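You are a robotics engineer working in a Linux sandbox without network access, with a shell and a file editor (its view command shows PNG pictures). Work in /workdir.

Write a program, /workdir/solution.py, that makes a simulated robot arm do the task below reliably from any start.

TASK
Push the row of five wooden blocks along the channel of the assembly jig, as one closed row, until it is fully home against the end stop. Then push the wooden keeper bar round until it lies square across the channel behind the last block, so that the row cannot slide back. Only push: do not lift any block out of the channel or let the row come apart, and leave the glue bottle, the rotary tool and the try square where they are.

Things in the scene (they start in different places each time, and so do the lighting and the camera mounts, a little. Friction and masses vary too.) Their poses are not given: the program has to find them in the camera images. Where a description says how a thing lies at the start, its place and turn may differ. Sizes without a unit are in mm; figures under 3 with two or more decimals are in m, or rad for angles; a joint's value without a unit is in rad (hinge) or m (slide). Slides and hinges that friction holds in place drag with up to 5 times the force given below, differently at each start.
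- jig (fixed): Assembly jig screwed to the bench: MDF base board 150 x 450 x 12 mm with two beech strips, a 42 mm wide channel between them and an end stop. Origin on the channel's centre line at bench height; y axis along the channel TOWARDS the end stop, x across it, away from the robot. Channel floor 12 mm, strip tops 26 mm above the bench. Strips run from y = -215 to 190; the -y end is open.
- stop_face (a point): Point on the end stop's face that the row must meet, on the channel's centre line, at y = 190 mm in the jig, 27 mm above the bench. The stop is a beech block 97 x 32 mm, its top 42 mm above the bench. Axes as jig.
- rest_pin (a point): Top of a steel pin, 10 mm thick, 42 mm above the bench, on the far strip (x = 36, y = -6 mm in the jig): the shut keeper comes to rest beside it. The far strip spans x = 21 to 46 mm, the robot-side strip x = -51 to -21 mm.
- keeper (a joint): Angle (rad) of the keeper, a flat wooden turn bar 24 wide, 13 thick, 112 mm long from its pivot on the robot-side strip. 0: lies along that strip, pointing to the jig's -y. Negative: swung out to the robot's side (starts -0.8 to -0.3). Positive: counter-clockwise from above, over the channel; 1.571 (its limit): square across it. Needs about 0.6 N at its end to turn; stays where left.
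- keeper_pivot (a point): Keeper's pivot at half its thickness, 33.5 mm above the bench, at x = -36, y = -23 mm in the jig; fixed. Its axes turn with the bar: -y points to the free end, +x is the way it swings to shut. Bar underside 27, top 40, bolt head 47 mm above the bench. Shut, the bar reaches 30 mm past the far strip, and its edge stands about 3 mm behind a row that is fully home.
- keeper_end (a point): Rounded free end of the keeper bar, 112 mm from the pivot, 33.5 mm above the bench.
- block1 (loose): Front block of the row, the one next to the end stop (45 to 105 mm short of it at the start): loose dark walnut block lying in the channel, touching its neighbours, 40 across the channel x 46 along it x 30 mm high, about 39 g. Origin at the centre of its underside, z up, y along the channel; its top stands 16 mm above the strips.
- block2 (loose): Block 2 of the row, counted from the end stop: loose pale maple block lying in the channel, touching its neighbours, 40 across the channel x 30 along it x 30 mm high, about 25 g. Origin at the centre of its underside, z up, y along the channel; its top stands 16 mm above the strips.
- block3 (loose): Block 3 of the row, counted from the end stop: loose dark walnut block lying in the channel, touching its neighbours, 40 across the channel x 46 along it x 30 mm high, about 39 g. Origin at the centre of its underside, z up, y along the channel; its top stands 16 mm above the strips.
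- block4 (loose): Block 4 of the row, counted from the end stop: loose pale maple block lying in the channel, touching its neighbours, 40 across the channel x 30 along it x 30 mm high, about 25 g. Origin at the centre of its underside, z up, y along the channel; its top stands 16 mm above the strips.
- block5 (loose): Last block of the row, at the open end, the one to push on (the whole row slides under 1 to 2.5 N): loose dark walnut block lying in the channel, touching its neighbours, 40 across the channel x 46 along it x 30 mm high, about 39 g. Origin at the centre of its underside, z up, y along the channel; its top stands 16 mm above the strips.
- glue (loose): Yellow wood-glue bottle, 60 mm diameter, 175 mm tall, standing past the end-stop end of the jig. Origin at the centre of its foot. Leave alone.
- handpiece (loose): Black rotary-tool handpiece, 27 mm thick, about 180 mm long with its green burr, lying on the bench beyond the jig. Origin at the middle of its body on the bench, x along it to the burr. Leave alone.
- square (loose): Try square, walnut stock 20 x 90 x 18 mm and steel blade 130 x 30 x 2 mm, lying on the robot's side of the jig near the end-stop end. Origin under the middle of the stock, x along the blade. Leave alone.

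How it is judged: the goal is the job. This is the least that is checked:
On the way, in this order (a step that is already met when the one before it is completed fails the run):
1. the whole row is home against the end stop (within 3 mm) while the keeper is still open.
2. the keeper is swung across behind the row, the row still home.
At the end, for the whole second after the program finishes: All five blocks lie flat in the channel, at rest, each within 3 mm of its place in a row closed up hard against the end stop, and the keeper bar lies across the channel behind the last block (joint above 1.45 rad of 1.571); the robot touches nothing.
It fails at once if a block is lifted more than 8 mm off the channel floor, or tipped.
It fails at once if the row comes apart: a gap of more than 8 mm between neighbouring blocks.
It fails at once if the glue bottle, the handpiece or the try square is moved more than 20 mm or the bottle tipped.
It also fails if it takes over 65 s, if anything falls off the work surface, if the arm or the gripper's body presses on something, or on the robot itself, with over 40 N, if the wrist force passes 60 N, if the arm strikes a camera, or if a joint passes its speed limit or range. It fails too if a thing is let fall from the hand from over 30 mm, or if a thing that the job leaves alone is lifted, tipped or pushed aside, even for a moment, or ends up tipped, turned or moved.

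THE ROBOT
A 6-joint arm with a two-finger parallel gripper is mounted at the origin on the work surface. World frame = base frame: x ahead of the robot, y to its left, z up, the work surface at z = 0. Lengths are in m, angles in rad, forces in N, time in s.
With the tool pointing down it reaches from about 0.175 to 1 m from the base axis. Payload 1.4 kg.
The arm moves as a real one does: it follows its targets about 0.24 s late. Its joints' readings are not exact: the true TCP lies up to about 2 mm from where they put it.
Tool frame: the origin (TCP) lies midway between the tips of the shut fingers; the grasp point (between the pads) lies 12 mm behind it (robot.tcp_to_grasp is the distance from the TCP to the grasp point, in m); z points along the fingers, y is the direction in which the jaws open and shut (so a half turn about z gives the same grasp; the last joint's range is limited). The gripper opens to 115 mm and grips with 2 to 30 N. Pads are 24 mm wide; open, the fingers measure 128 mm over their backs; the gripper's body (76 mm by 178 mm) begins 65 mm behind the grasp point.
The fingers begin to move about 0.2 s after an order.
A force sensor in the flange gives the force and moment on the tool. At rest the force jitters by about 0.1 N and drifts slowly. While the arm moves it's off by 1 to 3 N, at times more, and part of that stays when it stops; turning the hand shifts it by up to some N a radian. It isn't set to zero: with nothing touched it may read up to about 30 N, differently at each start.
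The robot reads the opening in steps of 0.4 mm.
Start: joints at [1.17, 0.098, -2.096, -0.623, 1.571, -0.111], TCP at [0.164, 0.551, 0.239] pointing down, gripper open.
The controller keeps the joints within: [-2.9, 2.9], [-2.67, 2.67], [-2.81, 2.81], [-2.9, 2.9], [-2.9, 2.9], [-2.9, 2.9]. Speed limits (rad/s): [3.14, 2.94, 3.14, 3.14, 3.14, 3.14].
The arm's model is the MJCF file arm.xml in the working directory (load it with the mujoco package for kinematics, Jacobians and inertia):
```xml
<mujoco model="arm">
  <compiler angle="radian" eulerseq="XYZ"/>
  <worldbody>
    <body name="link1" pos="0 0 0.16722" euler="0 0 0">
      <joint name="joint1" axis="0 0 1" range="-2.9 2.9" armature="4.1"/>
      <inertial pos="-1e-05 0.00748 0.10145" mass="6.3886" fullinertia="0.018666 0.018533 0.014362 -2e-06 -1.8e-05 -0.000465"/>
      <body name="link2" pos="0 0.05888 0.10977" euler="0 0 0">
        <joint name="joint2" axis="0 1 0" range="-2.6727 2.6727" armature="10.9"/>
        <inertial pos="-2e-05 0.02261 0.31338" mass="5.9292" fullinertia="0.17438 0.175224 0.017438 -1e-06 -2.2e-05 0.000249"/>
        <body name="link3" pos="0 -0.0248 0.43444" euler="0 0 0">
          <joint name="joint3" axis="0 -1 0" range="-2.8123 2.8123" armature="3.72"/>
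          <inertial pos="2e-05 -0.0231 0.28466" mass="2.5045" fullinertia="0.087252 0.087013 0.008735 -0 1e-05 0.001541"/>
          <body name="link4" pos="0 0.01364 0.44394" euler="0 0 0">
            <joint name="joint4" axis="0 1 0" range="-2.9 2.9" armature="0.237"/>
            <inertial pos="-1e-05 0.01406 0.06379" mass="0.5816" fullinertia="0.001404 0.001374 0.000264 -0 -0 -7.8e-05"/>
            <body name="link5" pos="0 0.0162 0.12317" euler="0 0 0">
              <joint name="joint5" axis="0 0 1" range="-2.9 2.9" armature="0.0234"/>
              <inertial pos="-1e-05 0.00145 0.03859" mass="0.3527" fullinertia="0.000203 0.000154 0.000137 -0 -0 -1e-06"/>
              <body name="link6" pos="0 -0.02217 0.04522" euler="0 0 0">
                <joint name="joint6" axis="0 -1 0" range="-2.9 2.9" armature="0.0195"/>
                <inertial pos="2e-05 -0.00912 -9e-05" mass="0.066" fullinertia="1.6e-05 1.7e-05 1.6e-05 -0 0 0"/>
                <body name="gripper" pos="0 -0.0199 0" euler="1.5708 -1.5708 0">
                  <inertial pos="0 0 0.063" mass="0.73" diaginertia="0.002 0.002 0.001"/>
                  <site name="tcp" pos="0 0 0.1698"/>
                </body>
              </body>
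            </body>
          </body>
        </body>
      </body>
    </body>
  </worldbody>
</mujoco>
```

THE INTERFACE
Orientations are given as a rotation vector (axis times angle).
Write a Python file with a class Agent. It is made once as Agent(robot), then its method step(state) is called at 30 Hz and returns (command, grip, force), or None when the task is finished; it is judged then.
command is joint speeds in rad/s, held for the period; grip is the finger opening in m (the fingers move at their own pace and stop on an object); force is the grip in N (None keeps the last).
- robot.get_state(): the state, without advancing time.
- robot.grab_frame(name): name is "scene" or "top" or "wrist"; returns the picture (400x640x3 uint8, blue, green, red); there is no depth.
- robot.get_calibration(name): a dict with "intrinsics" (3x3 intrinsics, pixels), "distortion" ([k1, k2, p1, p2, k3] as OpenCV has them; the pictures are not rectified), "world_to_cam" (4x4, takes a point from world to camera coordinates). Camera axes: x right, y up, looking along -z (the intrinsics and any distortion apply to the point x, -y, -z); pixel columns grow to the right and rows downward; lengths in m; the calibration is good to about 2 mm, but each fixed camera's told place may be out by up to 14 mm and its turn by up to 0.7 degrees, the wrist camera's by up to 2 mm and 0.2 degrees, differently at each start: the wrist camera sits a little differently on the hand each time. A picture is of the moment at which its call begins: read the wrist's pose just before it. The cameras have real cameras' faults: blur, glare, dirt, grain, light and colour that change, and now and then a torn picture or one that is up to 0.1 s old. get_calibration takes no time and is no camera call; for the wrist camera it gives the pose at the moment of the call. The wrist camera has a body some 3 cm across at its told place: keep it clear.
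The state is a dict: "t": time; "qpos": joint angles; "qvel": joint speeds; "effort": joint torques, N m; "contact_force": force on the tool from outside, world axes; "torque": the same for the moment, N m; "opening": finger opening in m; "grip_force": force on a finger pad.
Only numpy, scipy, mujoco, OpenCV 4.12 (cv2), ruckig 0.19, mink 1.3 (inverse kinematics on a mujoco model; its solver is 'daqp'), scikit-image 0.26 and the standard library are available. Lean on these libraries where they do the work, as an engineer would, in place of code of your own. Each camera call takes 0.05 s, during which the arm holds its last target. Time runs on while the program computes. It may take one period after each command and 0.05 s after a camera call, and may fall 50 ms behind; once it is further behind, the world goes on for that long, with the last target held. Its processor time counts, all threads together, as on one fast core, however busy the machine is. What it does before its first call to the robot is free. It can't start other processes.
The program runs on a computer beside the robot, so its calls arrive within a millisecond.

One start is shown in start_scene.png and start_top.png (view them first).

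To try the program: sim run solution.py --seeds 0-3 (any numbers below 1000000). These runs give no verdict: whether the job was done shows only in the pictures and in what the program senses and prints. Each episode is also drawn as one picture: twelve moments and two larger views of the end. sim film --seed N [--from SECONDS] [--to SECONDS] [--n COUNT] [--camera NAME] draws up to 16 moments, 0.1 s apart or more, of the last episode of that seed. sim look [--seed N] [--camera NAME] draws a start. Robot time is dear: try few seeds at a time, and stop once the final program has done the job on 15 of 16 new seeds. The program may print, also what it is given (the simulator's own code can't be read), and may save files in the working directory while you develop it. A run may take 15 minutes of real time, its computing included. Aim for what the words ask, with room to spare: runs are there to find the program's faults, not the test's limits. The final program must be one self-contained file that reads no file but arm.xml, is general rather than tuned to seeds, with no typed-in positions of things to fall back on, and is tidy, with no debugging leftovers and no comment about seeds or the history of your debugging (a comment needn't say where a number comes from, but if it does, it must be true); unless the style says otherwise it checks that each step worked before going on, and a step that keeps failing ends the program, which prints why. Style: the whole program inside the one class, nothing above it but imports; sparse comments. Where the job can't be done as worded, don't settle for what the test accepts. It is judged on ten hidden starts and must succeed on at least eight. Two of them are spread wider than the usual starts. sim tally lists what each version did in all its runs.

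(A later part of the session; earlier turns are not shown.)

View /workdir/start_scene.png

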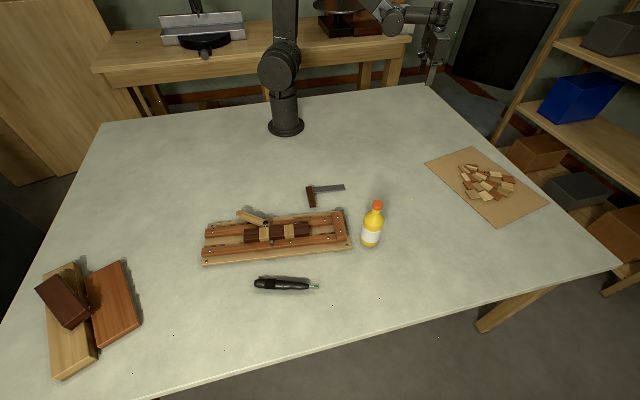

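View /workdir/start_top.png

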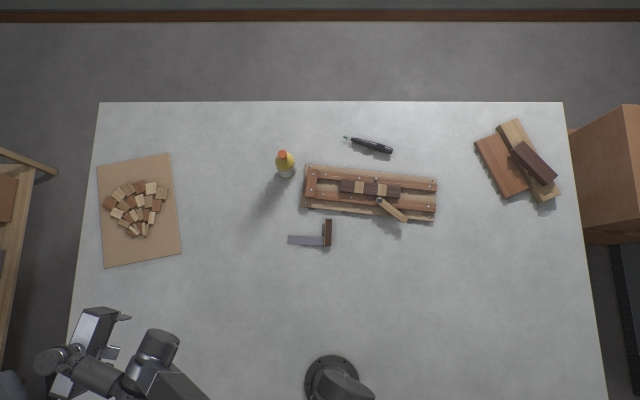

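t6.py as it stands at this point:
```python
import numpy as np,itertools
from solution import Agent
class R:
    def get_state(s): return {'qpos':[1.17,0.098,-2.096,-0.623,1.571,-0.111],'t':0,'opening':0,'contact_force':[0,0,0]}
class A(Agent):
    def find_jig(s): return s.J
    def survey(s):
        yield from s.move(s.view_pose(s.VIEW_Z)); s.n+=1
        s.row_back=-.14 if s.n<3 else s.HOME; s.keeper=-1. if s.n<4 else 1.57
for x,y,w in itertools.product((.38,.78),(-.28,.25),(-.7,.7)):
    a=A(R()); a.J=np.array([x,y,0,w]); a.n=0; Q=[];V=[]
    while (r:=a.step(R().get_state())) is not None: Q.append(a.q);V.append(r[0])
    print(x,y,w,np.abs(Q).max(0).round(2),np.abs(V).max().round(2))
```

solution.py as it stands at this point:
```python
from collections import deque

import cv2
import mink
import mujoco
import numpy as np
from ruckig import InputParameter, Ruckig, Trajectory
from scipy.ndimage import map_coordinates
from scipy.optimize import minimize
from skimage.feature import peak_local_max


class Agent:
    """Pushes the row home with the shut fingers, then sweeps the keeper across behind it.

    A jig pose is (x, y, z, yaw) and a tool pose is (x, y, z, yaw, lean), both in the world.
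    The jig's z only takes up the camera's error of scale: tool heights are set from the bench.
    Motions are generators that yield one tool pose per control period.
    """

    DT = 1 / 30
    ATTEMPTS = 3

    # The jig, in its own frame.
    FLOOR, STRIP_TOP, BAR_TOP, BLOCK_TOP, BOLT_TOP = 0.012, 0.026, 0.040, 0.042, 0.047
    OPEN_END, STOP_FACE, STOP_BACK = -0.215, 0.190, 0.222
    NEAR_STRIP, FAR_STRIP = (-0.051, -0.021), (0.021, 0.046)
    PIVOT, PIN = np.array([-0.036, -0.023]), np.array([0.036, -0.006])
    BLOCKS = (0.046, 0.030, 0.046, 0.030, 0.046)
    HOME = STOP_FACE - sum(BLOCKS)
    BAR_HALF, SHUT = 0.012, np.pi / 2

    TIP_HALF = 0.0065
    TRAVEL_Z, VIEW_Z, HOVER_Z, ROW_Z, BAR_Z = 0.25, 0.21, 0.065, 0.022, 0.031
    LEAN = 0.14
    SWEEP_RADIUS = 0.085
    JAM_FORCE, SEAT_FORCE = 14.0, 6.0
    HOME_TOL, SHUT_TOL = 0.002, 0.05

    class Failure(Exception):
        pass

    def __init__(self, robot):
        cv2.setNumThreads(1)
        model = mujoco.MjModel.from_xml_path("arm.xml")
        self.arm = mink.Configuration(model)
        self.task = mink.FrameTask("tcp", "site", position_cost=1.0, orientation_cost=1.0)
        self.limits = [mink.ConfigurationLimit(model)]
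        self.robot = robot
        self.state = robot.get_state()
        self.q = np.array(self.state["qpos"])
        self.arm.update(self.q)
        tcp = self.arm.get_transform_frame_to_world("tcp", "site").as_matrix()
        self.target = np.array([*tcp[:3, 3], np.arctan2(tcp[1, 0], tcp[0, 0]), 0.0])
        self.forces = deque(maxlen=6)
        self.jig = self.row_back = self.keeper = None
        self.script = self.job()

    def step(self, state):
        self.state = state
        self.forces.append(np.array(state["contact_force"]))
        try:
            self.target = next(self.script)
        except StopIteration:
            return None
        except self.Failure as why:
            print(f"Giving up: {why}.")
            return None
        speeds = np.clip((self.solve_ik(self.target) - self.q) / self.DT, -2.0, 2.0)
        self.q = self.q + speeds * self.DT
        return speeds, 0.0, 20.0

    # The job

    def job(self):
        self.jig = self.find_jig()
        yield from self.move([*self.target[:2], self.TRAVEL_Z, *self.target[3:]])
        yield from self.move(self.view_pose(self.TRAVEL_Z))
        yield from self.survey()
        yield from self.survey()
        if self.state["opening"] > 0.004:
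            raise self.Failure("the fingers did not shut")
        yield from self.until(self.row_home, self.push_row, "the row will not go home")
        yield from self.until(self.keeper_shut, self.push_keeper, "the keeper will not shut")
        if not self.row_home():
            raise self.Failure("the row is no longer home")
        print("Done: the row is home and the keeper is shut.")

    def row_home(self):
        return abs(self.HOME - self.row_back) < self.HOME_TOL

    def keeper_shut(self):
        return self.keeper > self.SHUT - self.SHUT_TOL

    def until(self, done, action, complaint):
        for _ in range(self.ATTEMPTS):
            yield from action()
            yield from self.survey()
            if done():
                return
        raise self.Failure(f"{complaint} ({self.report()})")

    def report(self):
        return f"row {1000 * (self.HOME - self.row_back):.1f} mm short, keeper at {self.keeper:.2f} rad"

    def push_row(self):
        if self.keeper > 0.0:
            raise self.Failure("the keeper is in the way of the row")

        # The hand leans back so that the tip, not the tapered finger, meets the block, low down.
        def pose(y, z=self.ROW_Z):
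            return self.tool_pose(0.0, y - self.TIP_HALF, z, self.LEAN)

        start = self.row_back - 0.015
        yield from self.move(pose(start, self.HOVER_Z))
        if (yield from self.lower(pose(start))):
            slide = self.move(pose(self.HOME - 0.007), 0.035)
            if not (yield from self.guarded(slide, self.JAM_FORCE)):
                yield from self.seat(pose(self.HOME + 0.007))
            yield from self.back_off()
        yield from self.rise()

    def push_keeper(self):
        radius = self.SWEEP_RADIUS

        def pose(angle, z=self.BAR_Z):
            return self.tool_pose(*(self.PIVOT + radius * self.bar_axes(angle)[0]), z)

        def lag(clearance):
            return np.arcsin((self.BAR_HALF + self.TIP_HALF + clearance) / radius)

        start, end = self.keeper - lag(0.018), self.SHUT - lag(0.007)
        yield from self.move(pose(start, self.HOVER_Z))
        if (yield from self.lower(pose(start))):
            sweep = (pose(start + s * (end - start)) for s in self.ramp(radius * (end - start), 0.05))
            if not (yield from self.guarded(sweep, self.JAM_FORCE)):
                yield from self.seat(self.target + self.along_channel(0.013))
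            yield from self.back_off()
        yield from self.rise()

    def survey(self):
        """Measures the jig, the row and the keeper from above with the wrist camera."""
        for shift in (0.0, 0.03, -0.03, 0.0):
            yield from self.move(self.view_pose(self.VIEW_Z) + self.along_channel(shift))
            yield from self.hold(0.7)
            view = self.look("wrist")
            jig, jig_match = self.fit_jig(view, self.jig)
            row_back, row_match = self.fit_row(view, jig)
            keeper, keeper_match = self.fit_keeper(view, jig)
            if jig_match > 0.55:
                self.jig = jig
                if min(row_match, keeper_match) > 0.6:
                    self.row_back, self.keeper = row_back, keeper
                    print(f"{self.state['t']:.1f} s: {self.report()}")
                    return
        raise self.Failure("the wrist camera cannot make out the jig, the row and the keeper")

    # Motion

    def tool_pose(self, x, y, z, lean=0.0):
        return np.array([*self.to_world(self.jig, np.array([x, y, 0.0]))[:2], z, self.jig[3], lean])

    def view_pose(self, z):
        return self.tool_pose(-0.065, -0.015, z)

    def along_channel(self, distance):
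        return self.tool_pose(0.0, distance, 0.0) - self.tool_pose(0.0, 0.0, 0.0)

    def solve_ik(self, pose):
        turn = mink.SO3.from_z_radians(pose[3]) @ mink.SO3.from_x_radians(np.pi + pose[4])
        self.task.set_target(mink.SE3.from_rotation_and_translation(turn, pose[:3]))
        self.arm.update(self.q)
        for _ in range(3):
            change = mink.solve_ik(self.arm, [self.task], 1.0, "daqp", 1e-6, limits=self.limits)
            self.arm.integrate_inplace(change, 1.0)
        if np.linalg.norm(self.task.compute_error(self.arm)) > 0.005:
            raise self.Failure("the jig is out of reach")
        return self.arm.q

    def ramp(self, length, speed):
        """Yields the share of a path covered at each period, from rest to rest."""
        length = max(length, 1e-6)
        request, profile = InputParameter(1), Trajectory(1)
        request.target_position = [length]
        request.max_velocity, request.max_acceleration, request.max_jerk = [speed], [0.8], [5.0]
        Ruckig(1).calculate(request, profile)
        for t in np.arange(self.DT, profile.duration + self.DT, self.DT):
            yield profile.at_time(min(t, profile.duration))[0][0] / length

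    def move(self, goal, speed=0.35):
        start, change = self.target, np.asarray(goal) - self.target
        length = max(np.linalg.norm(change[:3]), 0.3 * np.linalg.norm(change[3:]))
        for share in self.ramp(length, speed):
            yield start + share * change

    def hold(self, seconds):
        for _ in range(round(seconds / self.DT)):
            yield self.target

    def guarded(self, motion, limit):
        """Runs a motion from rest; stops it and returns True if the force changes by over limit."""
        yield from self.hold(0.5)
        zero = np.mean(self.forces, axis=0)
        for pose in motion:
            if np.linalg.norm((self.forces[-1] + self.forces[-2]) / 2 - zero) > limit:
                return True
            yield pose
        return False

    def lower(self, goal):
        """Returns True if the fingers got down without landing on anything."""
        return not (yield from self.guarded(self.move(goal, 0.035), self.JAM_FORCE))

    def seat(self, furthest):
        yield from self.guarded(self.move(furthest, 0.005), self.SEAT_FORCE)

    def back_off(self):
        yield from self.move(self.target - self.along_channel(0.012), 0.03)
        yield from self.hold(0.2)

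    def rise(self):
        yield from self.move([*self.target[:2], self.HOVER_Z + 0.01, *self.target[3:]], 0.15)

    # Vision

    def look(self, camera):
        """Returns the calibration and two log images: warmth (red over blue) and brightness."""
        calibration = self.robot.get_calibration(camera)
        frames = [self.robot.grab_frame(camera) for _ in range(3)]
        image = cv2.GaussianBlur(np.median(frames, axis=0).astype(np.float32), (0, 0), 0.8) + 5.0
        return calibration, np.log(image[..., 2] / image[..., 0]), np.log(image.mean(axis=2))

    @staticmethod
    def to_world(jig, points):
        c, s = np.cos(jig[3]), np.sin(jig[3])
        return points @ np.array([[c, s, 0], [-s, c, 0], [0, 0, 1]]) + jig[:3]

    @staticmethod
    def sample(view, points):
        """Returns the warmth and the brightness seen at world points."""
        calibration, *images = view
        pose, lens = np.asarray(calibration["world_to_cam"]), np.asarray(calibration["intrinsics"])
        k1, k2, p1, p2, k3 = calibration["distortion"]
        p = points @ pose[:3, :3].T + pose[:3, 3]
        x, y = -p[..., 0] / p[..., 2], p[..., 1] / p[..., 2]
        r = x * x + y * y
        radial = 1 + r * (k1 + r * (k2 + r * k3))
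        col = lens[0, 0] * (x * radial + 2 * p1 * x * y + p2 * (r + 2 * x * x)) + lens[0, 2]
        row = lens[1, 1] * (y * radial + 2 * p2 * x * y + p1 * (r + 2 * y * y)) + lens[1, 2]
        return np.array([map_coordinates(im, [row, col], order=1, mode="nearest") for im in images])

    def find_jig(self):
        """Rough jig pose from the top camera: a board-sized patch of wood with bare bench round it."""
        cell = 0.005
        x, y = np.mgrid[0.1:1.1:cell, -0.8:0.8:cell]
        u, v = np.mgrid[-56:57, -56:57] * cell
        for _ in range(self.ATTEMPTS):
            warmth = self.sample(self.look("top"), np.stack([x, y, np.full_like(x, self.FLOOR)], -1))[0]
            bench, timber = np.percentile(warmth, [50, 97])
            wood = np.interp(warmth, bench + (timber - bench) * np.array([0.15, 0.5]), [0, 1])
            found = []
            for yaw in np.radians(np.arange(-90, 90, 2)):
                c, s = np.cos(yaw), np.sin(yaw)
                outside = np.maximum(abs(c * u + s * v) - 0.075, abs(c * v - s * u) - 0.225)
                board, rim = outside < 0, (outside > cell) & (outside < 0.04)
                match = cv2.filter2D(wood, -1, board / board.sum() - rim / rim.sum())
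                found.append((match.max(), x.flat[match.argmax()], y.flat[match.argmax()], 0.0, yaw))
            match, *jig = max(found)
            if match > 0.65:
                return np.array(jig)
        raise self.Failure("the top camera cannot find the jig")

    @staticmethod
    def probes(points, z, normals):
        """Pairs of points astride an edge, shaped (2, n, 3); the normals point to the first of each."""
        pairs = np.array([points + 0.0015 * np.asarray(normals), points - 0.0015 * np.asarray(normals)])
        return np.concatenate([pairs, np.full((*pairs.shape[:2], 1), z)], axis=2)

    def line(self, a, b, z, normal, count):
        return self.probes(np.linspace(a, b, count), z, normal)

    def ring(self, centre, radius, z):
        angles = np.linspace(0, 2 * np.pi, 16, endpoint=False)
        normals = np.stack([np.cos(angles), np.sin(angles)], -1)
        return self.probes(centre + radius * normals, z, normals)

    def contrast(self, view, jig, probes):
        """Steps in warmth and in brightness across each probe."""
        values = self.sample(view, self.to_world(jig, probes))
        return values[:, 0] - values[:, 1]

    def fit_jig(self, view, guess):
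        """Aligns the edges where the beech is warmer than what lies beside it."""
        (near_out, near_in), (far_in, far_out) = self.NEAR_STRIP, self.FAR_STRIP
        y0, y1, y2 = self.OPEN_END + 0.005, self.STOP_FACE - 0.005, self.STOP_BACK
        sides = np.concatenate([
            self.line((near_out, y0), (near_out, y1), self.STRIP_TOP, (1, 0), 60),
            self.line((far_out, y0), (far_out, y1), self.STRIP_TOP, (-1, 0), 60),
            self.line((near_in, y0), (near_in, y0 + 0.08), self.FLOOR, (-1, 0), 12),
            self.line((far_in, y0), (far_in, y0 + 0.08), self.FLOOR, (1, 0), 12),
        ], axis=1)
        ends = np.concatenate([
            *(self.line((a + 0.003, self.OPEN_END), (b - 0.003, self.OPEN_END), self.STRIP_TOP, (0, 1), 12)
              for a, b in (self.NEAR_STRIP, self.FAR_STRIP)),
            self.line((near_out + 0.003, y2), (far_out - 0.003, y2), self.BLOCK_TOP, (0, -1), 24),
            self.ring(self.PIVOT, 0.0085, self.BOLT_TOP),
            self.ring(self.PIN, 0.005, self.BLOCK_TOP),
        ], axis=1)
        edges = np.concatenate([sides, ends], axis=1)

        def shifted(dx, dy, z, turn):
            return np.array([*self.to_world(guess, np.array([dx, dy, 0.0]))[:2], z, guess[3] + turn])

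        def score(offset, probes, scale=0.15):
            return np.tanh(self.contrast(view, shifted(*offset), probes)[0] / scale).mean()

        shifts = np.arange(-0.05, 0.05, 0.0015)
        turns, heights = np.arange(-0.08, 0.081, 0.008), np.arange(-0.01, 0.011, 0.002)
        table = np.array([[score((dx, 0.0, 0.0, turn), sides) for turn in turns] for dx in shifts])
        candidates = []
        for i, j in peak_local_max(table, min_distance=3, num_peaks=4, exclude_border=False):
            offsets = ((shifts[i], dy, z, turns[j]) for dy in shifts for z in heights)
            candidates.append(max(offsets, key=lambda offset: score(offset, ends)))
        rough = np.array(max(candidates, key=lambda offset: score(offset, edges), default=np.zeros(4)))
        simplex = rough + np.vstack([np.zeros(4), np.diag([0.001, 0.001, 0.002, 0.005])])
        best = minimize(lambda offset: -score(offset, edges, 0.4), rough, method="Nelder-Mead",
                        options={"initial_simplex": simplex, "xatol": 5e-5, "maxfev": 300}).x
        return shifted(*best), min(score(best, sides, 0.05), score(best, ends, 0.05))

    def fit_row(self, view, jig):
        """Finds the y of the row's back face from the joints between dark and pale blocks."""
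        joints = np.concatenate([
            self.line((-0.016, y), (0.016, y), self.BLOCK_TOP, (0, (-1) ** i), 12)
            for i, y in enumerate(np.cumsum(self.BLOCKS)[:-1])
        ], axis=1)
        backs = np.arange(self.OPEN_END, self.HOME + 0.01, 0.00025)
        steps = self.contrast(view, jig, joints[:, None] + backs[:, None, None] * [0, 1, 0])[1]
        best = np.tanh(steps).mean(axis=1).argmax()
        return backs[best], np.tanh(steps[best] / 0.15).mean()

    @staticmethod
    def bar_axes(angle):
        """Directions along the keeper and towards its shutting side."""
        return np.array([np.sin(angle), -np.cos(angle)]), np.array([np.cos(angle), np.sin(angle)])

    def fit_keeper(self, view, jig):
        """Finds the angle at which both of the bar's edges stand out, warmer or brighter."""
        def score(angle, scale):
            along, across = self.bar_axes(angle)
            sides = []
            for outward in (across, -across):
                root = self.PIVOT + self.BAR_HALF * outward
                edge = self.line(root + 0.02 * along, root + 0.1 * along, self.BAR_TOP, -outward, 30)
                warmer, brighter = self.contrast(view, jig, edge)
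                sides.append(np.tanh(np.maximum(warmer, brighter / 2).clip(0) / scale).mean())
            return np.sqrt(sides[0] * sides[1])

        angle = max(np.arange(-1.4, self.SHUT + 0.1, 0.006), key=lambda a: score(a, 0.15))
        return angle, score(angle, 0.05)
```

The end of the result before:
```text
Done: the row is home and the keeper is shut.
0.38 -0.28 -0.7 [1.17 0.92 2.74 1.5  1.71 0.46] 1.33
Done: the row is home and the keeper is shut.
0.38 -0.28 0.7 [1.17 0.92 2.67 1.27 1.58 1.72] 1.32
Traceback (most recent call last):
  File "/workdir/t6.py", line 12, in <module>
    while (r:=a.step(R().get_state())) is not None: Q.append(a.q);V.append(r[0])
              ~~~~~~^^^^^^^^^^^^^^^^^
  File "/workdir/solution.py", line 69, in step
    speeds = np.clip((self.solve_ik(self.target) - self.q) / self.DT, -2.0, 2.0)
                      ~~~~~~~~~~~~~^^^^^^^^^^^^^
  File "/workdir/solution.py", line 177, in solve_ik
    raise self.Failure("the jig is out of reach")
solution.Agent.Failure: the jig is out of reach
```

```bash
cd /workdir; python - <<'E'
s=open('solution.py').read()
s=s.replace('''            self.target = next(self.script)
''','''            self.target = next(self.script)
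            joints = self.solve_ik(self.target)
''').replace("(self.solve_ik(self.target) - self.q)","(joints - self.q)")
open('solution.py','w').write(s)
E
sed -i 's/product((.38,.78),(-.28,.25),(-.7,.7))/product((.38,.42,.78),(-.25,0,.2),(-.6,0,.6))/; s/np.abs(V).max().round(2))/np.abs(V).max().round(2),a.target.round(3))/' t6.py; python t6.py | grep -v Done
```

```text
0.38 -0.25 -0.6 [1.17 0.92 2.77 1.53 1.71 0.52] 1.33 [ 0.318 -0.226  0.21  -0.6    0.   ]
0.38 -0.25 0 [1.17 0.95 2.67 1.44 1.67 1.02] 1.36 [ 0.315 -0.265  0.21   0.     0.   ]
0.38 -0.25 0.6 [1.17 0.91 2.67 1.33 1.6  1.6 ] 1.32 [ 0.335 -0.299  0.21   0.6    0.   ]
Giving up: the jig is out of reach.
0.38 0 -0.6 [1.17 0.71 2.81 0.93 1.65 0.47] 1.48 [ 0.299 -0.078  0.116 -0.6    0.091]
Giving up: the jig is out of reach.
0.38 0 0 [1.17 0.76 2.81 1.43 1.71 0.62] 1.49 [ 0.287 -0.025  0.136  0.    -0.   ]
0.38 0 0.6 [1.17 0.72 2.81 1.58 1.66 1.13] 1.58 [ 0.335 -0.049  0.21   0.6    0.   ]
Giving up: the jig is out of reach.
0.38 0.2 -0.6 [1.17 0.41 2.81 1.06 1.63 1.05] 1.47 [ 0.299  0.122  0.116 -0.6    0.091]
Giving up: the jig is out of reach.
0.38 0.2 0 [1.17 0.49 2.81 1.5  1.71 0.36] 1.46 [ 0.264  0.168  0.078  0.    -0.   ]
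0.38 0.2 0.6 [1.17 0.49 2.81 1.57 1.7  0.65] 1.44 [0.335 0.151 0.21  0.6   0.   ]
0.42 -0.25 -0.6 [1.17 0.8  2.7  1.47 1.71 0.45] 1.21 [ 0.358 -0.226  0.21  -0.6    0.   ]
0.42 -0.25 0 [1.17 0.83 2.65 1.4  1.68 0.94] 1.24 [ 0.355 -0.265  0.21   0.     0.   ]
0.42 -0.25 0.6 [1.17 0.8  2.64 1.29 1.61 1.53] 1.21 [ 0.375 -0.299  0.21   0.6    0.   ]
Giving up: the jig is out of reach.
0.42 0 -0.6 [1.17 0.57 2.81 1.57 1.71 0.52] 1.5 [ 0.308  0.038  0.082 -0.6   -0.   ]
Giving up: the jig is out of reach.
0.42 0 0 [1.17 0.62 2.81 1.37 1.71 0.57] 1.51 [ 0.308 -0.031  0.088  0.    -0.   ]
0.42 0 0.6 [1.17 0.6  2.73 1.5  1.67 1.07] 1.34 [ 0.375 -0.049  0.21   0.6    0.   ]
0.42 0.2 -0.6 [1.17 0.51 2.81 1.79 1.69 1.11] 1.41 [ 0.358  0.224  0.21  -0.6    0.   ]
0.42 0.2 0 [1.17 0.48 2.76 1.53 1.71 0.32] 1.29 [0.355 0.185 0.21  0.    0.   ]
0.42 0.2 0.6 [1.17 0.48 2.73 1.5  1.7  0.65] 1.26 [0.375 0.151 0.21  0.6   0.   ]
0.78 -0.25 -0.6 [1.17 0.93 2.36 0.98 1.71 0.21] 0.78 [ 0.718 -0.226  0.21  -0.6    0.   ]
0.78 -0.25 0 [1.17 1.01 2.38 0.95 1.7  0.59] 0.79 [ 0.715 -0.265  0.21   0.     0.   ]
0.78 -0.25 0.6 [1.17 1.19 2.38 0.85 1.64 1.15] 1.15 [ 0.735 -0.299  0.21   0.6    0.   ]
0.78 0 -0.6 [1.17 0.84 2.23 1.06 1.71 0.56] 0.69 [ 0.718  0.024  0.21  -0.6    0.   ]
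0.78 0 0 [1.17 0.89 2.25 1.03 1.71 0.32] 0.71 [ 0.715 -0.015  0.21   0.     0.   ]
0.78 0 0.6 [1.17 1.02 2.26 0.96 1.68 0.85] 0.86 [ 0.735 -0.049  0.21   0.6    0.   ]
0.78 0.2 -0.6 [1.17 0.86 2.12 1.13 1.69 0.86] 0.8 [ 0.718  0.224  0.21  -0.6    0.   ]
0.78 0.2 0 [1.17 0.91 2.14 1.   1.71 0.17] 0.68 [0.715 0.185 0.21  0.    0.   ]
0.78 0.2 0.6 [1.17 1.   2.15 0.96 1.7  0.63] 0.72 [0.735 0.151 0.21  0.6   0.   ]
```

```bash
cd /workdir; python - <<'E'
s=open('solution.py').read()
def rep(a,b):
    global s
    assert s.count(a)==1,a
    s=s.replace(a,b)
rep('''        self.task = mink.FrameTask("tcp", "site", position_cost=1.0, orientation_cost=1.0)
        self.limits = [mink.ConfigurationLimit(model)]
''','''        # Close to the base the elbow runs out of travel; the hand then tilts to keep the tip on its path.
        self.task = mink.FrameTask("tcp", "site", position_cost=1.0, orientation_cost=0.01)
        self.limits = [mink.ConfigurationLimit(model, min_distance_from_limits=0.1)]
''')
rep('"daqp", 1e-6','"daqp", 1e-7')
rep('''        if np.linalg.norm(self.task.compute_error(self.arm)) > 0.005:
''','''        error = self.task.compute_error(self.arm)
        if np.linalg.norm(error[:3]) > 0.003 or np.linalg.norm(error[3:]) > 0.45:
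''')
open('solution.py','w').write(s)
t=open('t6.py').read().replace("V.append(r[0])","V.append(r[0]);E.append(a.task.compute_error(a.arm))").replace("V=[]","V=[];E=[]").replace("a.target.round(3)","np.abs(E).max(0).round(4)").replace("(.38,.42,.78)","(.38,.42,.47,.78)")
open('t6.py','w').write("import numpy; numpy.set_printoptions(suppress=True,linewidth=200)\n"+t)
E
python t6.py | grep -v Done; sh mkdev.sh; sed -i 's/min_distance_from_limits=0.1)\]/min_distance_from_limits=0.1)]; self.limits[0].lower[2]=-2.52/' dev.py; sim run dev.py --seeds 8
```

```text
0.38 -0.25 -0.6 [1.17 0.92 2.71 1.49 1.71 0.52] 1.33 [0.0001 0.     0.     0.0115 0.1169 0.    ]
0.38 -0.25 0 [1.17 0.95 2.67 1.44 1.67 1.02] 1.36 [0. 0. 0. 0. 0. 0.]
0.38 -0.25 0.6 [1.17 0.91 2.67 1.33 1.6  1.6 ] 1.32 [0. 0. 0. 0. 0. 0.]
0.38 0 -0.6 [1.17 0.71 2.71 1.63 1.7  0.57] 1.47 [0.0001 0.0001 0.0001 0.2625 0.3902 0.0002]
0.38 0 0 [1.17 0.76 2.71 1.49 1.71 0.62] 1.57 [0.0001 0.     0.0001 0.0972 0.4071 0.0001]
0.38 0 0.6 [1.17 0.72 2.71 1.49 1.66 1.12] 1.41 [0.0001 0.0001 0.     0.1653 0.1226 0.    ]
0.38 0.2 -0.6 [1.17 0.5  2.71 1.74 1.67 1.16] 1.57 [0.0001 0.0001 0.     0.2401 0.2885 0.0002]
0.38 0.2 0 [1.17 0.49 2.71 1.5  1.71 0.39] 1.34 [0.0001 0.0001 0.     0.1207 0.2341 0.    ]
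0.38 0.2 0.6 [1.17 0.49 2.71 1.49 1.7  0.65] 1.29 [0.0001 0.     0.     0.0561 0.1864 0.    ]
0.42 -0.25 -0.6 [1.17 0.8  2.7  1.47 1.71 0.45] 1.21 [0. 0. 0. 0. 0. 0.]
0.42 -0.25 0 [1.17 0.83 2.65 1.4  1.68 0.94] 1.24 [0. 0. 0. 0. 0. 0.]
0.42 -0.25 0.6 [1.17 0.8  2.64 1.29 1.61 1.53] 1.21 [0. 0. 0. 0. 0. 0.]
0.42 0 -0.6 [1.17 0.57 2.71 1.57 1.71 0.55] 1.45 [0.0001 0.0001 0.     0.1692 0.2525 0.    ]
0.42 0 0 [1.17 0.62 2.71 1.49 1.71 0.57] 1.34 [0.0001 0.     0.     0.0453 0.2567 0.    ]
0.42 0 0.6 [1.17 0.6  2.71 1.49 1.67 1.07] 1.34 [0.     0.     0.     0.0301 0.0249 0.    ]
0.42 0.2 -0.6 [1.17 0.51 2.71 1.72 1.68 1.11] 1.4 [0.0001 0.0001 0.     0.1372 0.1617 0.    ]
0.42 0.2 0 [1.17 0.48 2.71 1.49 1.71 0.33] 1.29 [0.     0.     0.     0.0444 0.0938 0.    ]
0.42 0.2 0.6 [1.17 0.48 2.71 1.49 1.7  0.65] 1.26 [0.     0.     0.     0.0085 0.0268 0.    ]
0.47 -0.25 -0.6 [1.17 0.67 2.6  1.4  1.71 0.37] 1.1 [0. 0. 0. 0. 0. 0.]
0.47 -0.25 0 [1.17 0.7  2.61 1.34 1.68 0.86] 1.13 [0. 0. 0. 0. 0. 0.]
0.47 -0.25 0.6 [1.17 0.69 2.6  1.23 1.62 1.45] 1.11 [0. 0. 0. 0. 0. 0.]
0.47 0 -0.6 [1.17 0.49 2.71 1.49 1.71 0.54] 1.25 [0.     0.     0.     0.0473 0.0674 0.    ]
0.47 0 0 [1.17 0.49 2.71 1.49 1.71 0.52] 1.26 [0.     0.     0.     0.0049 0.0465 0.    ]
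0.47 0 0.6 [1.17 0.55 2.62 1.41 1.67 1.02] 1.13 [0. 0. 0. 0. 0. 0.]
0.47 0.2 -0.6 [1.17 0.54 2.7  1.66 1.69 1.05] 1.24 [0. 0. 0. 0. 0. 0.]
0.47 0.2 0 [1.17 0.51 2.65 1.44 1.71 0.28] 1.13 [0. 0. 0. 0. 0. 0.]
0.47 0.2 0.6 [1.17 0.54 2.61 1.41 1.7  0.64] 1.09 [0. 0. 0. 0. 0. 0.]
0.78 -0.25 -0.6 [1.17 0.93 2.36 0.98 1.71 0.21] 0.78 [0. 0. 0. 0. 0. 0.]
0.78 -0.25 0 [1.17 1.01 2.38 0.95 1.7  0.59] 0.79 [0. 0. 0. 0. 0. 0.]
0.78 -0.25 0.6 [1.17 1.19 2.38 0.85 1.64 1.15] 1.15 [0. 0. 0. 0. 0. 0.]
0.78 0 -0.6 [1.17 0.84 2.23 1.06 1.71 0.56] 0.69 [0. 0. 0. 0. 0. 0.]
0.78 0 0 [1.17 0.89 2.25 1.03 1.71 0.32] 0.71 [0. 0. 0. 0. 0. 0.]
0.78 0 0.6 [1.17 1.02 2.26 0.96 1.68 0.85] 0.86 [0. 0. 0. 0. 0. 0.]
0.78 0.2 -0.6 [1.17 0.86 2.12 1.13 1.69 0.86] 0.8 [0. 0. 0. 0. 0. 0.]
0.78 0.2 0 [1.17 0.91 2.14 1.   1.71 0.17] 0.68 [0. 0. 0. 0. 0. 0.]
0.78 0.2 0.6 [1.17 1.   2.15 0.96 1.7  0.63] 0.72 [0. 0. 0. 0. 0. 0.]
seed 8: ran (34.21 s, 1.62 s of it while the program computed)
  peaks (forces smoothed over 0.04 s; joint_speed as a share of its limit): {'wrist_N': 9.13, 'joint_speed': 0.35}
  printed:
       jig [ 0.4771 -0.0327 -0.0035  0.1634] 0.82 row 1.00 keeper -0.554 1.00 4.7 s: row 81.7 mm short, keeper at -0.55 rad
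       jig [ 0.4769 -0.0326 -0.0034  0.1636] 0.84 row 1.00 keeper -0.554 1.00 6.2 s: row 81.7 mm short, keeper at -0.55 rad
       guard 6.0 True t 15.6 [  1.2 -14.2  23.1]
       jig [ 0.4769 -0.0327 -0.0035  0.1638] 0.85 row 1.00 keeper -0.554 1.00 18.9 s: row -0.5 mm short, keeper at -0.55 rad
       guard 6.0 True t 29.1 [ 46.3 -41.2  32.1]
       jig [ 0.4769 -0.0326 -0.0035  0.1636] 0.88 row 1.00 keeper 1.570 0.98 32.4 s: row -0.5 mm short, keeper at 1.57 rad
    Done: the row is home and the keeper is shut.
    d/r_3289.pkl
seed 8 drawn, picture: /workdir/pics/film_19_8.png
1 run
```

```bash
cd /workdir; sim run solution.py --seeds 200-215 > final.txt; grep -vE "drawn|printed" final.txt | sed 's/(forces.*limit)//' ; python -c "
import cv2,numpy as np,glob
I=[cv2.imread(glob.glob(f'pics/film_*_{s}.png')[0])[675:] for s in range(200,216)]
I=[cv2.resize(np.hstack([i[:300,:600],i[100:400,720:1080]]),None,fx=.667,fy=.667,interpolation=cv2.INTER_AREA) for i in I]
I+=[I[0]*0]*2
cv2.imwrite('m.png',np.vstack([np.hstack(I[i:i+3]) for i in range(0,18,3)]))"; sim tally
```

View /workdir/m.png

```text
seed 200: ran (33.98 s, 1.7 s of it while the program computed)
  peaks : {'wrist_N': 8.29, 'joint_speed': 0.26}
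    5.1 s: row 72.2 mm short, keeper at -0.57 rad
    6.8 s: row 72.2 mm short, keeper at -0.57 rad
    19.0 s: row -0.5 mm short, keeper at -0.57 rad
    32.2 s: row -0.5 mm short, keeper at 1.57 rad
    Done: the row is home and the keeper is shut.
seed 201: ran (34.28 s, 1.73 s of it while the program computed)
  peaks : {'wrist_N': 8.14, 'joint_speed': 0.25}
    4.8 s: row 74.0 mm short, keeper at -0.41 rad
    6.5 s: row 74.0 mm short, keeper at -0.40 rad
    19.1 s: row -0.5 mm short, keeper at -0.40 rad
    32.5 s: row -0.5 mm short, keeper at 1.59 rad
    Done: the row is home and the keeper is shut.
seed 202: ran (34.33 s, 1.75 s of it while the program computed)
  peaks : {'wrist_N': 8.62, 'joint_speed': 0.29}
    5.1 s: row 79.0 mm short, keeper at -0.43 rad
    6.8 s: row 79.0 mm short, keeper at -0.44 rad
    19.3 s: row -0.5 mm short, keeper at -0.43 rad
    32.5 s: row -0.5 mm short, keeper at 1.58 rad
    Done: the row is home and the keeper is shut.
seed 203: ran (33.94 s, 1.56 s of it while the program computed)
  peaks : {'wrist_N': 8.34, 'joint_speed': 0.25}
    4.6 s: row 53.5 mm short, keeper at -0.67 rad
    6.4 s: row 53.5 mm short, keeper at -0.67 rad
    18.3 s: row -0.5 mm short, keeper at -0.67 rad
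    32.1 s: row -0.5 mm short, keeper at 1.56 rad
    Done: the row is home and the keeper is shut.
seed 204: ran (34.58 s, 1.63 s of it while the program computed)
  peaks : {'wrist_N': 8.47, 'joint_speed': 0.26}
    5.0 s: row 93.2 mm short, keeper at -0.48 rad
    6.5 s: row 93.2 mm short, keeper at -0.48 rad
    19.4 s: row -0.3 mm short, keeper at -0.48 rad
    32.8 s: row -0.5 mm short, keeper at 1.58 rad
    Done: the row is home and the keeper is shut.
seed 205: ran (34.47 s, 1.65 s of it while the program computed)
  peaks : {'wrist_N': 9.67, 'joint_speed': 0.24}
    4.7 s: row 97.0 mm short, keeper at -0.57 rad
    6.3 s: row 97.0 mm short, keeper at -0.56 rad
    19.3 s: row -0.8 mm short, keeper at -0.56 rad
    32.7 s: row -0.8 mm short, keeper at 1.58 rad
    Done: the row is home and the keeper is shut.
seed 206: ran (34.25 s, 1.7 s of it while the program computed)
  peaks : {'wrist_N': 8.24, 'joint_speed': 0.29}
    4.6 s: row 99.0 mm short, keeper at -0.65 rad
    6.2 s: row 98.7 mm short, keeper at -0.66 rad
    19.3 s: row -0.5 mm short, keeper at -0.65 rad
    32.4 s: row -0.5 mm short, keeper at 1.56 rad
    Done: the row is home and the keeper is shut.
seed 207: ran (14.08 s, 2.02 s of it while the program computed)
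  peaks : {'wrist_N': 0.62, 'joint_speed': 0.25}
    5.0 s: row 76.7 mm short, keeper at -0.44 rad
    Giving up: the wrist camera cannot make out the jig, the row and the keeper.
seed 208: ran (34.63 s, 1.75 s of it while the program computed)
  peaks : {'wrist_N': 8.01, 'joint_speed': 0.25}
    4.9 s: row 57.7 mm short, keeper at -0.71 rad
    6.5 s: row 57.7 mm short, keeper at -0.70 rad
    18.8 s: row -0.5 mm short, keeper at -0.70 rad
    32.8 s: row -0.5 mm short, keeper at 1.58 rad
    Done: the row is home and the keeper is shut.
seed 209: ran (32.97 s, 1.65 s of it while the program computed)
  peaks : {'wrist_N': 7.56, 'joint_speed': 0.27}
    5.1 s: row 61.2 mm short, keeper at -0.45 rad
    6.6 s: row 61.2 mm short, keeper at -0.45 rad
    18.5 s: row -0.0 mm short, keeper at -0.45 rad
    31.2 s: row -0.0 mm short, keeper at 1.55 rad
    Done: the row is home and the keeper is shut.
seed 210: ran (34.46 s, 1.61 s of it while the program computed)
  peaks : {'wrist_N': 7.9, 'joint_speed': 0.26}
    5.2 s: row 71.2 mm short, keeper at -0.39 rad
    6.8 s: row 71.5 mm short, keeper at -0.39 rad
    19.3 s: row -0.3 mm short, keeper at -0.38 rad
    32.7 s: row -0.5 mm short, keeper at 1.57 rad
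    Done: the row is home and the keeper is shut.
seed 211: ran (33.71 s, 1.66 s of it while the program computed)
  peaks : {'wrist_N': 8.84, 'joint_speed': 0.29}
    5.0 s: row 45.7 mm short, keeper at -0.58 rad
    6.7 s: row 45.7 mm short, keeper at -0.57 rad
    18.3 s: row -0.3 mm short, keeper at -0.57 rad
    31.9 s: row -0.3 mm short, keeper at 1.56 rad
    Done: the row is home and the keeper is shut.
seed 212: ran (34.3 s, 1.62 s of it while the program computed)
  peaks : {'wrist_N': 8.1, 'joint_speed': 0.26}
    4.9 s: row 97.5 mm short, keeper at -0.58 rad
    6.4 s: row 97.5 mm short, keeper at -0.58 rad
    19.3 s: row -0.0 mm short, keeper at -0.58 rad
    32.5 s: row 0.2 mm short, keeper at 1.56 rad
    Done: the row is home and the keeper is shut.
seed 213: ran (33.68 s, 1.67 s of it while the program computed)
  peaks : {'wrist_N': 7.71, 'joint_speed': 0.26}
    5.1 s: row 55.2 mm short, keeper at -0.61 rad
    6.8 s: row 55.2 mm short, keeper at -0.61 rad
    18.8 s: row -0.3 mm short, keeper at -0.61 rad
    31.9 s: row -0.3 mm short, keeper at 1.54 rad
    Done: the row is home and the keeper is shut.
seed 214: ran (34.1 s, 1.68 s of it while the program computed)
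  peaks : {'wrist_N': 8.74, 'joint_speed': 0.29}
    4.7 s: row 55.5 mm short, keeper at -0.54 rad
    6.4 s: row 55.5 mm short, keeper at -0.53 rad
    18.5 s: row -0.5 mm short, keeper at -0.53 rad
    32.3 s: row -0.5 mm short, keeper at 1.57 rad
    Done: the row is home and the keeper is shut.
seed 215: ran (35.02 s, 1.63 s of it while the program computed)
  peaks : {'wrist_N': 8.14, 'joint_speed': 0.25}
    4.9 s: row 101.0 mm short, keeper at -0.68 rad
    6.5 s: row 101.2 mm short, keeper at -0.68 rad
    19.7 s: row -0.0 mm short, keeper at -0.68 rad
    33.2 s: row -0.0 mm short, keeper at 1.56 rad
    Done: the row is home and the keeper is shut.
16 run
version 1, probe0.py: 1 runs, on seeds 1; peak wrist force 0 N, highest fall 0 mm, largest shift of a thing to be left alone 0 mm
version 2, probe1.py: 3 runs, on seeds 1,6,9; peak wrist force 1 N, highest fall 0 mm, largest shift of a thing to be left alone 0 mm
version 3, dev.py: 1 runs, on seeds 1; peak wrist force 0 N, highest fall 0 mm, largest shift of a thing to be left alone 0 mm
version 4, dev.py: 5 runs, on seeds 1,4,6,8-9; peak wrist force 9 N, highest fall 0 mm, largest shift of a thing to be left alone 0 mm
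version 5, solution.py: 8 runs, on seeds 100-107; peak wrist force 10 N, highest fall 0 mm, largest shift of a thing to be left alone 0 mm
version 6, dev.py: 1 runs, on seeds 8; peak wrist force 9 N, highest fall 0 mm, largest shift of a thing to be left alone 0 mm
version 7, solution.py as it stands: 16 runs, on seeds 200-215; peak wrist force 10 N, highest fall 0 mm, largest shift of a thing to be left alone 0 mm
```

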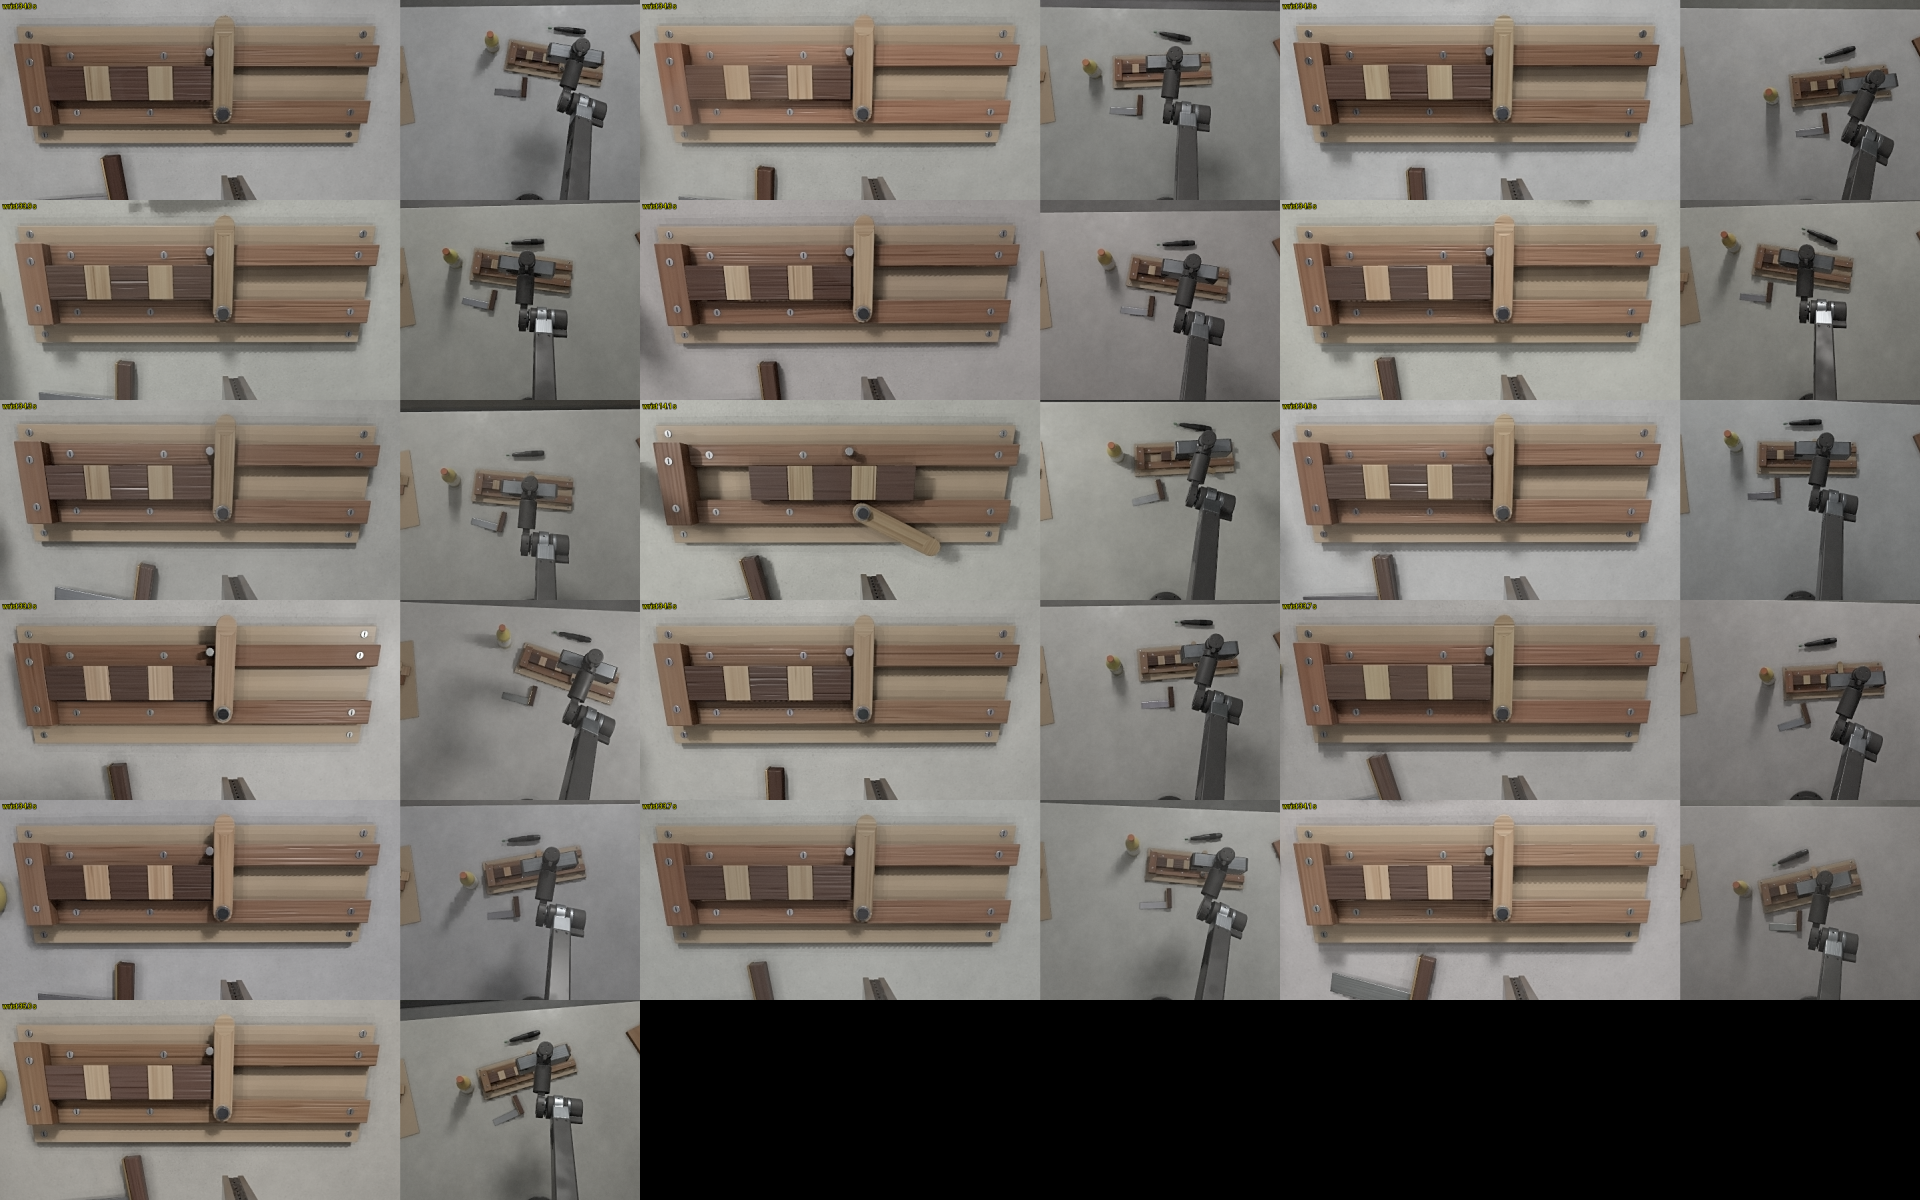

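```bash
cd /workdir; rm -rf d __pycache__ base.py dev.py mkdev.sh probe?.py t?.py pl.py ov.py m.png final.txt; ls; sim tally | tail -1
```

```text
arm.xml
pics
solution.py
start_scene.png
start_top.png
version 7, solution.py as it stands: 16 runs, on seeds 200-215; peak wrist force 10 N, highest fall 0 mm, largest shift of a thing to be left alone 0 mm
```

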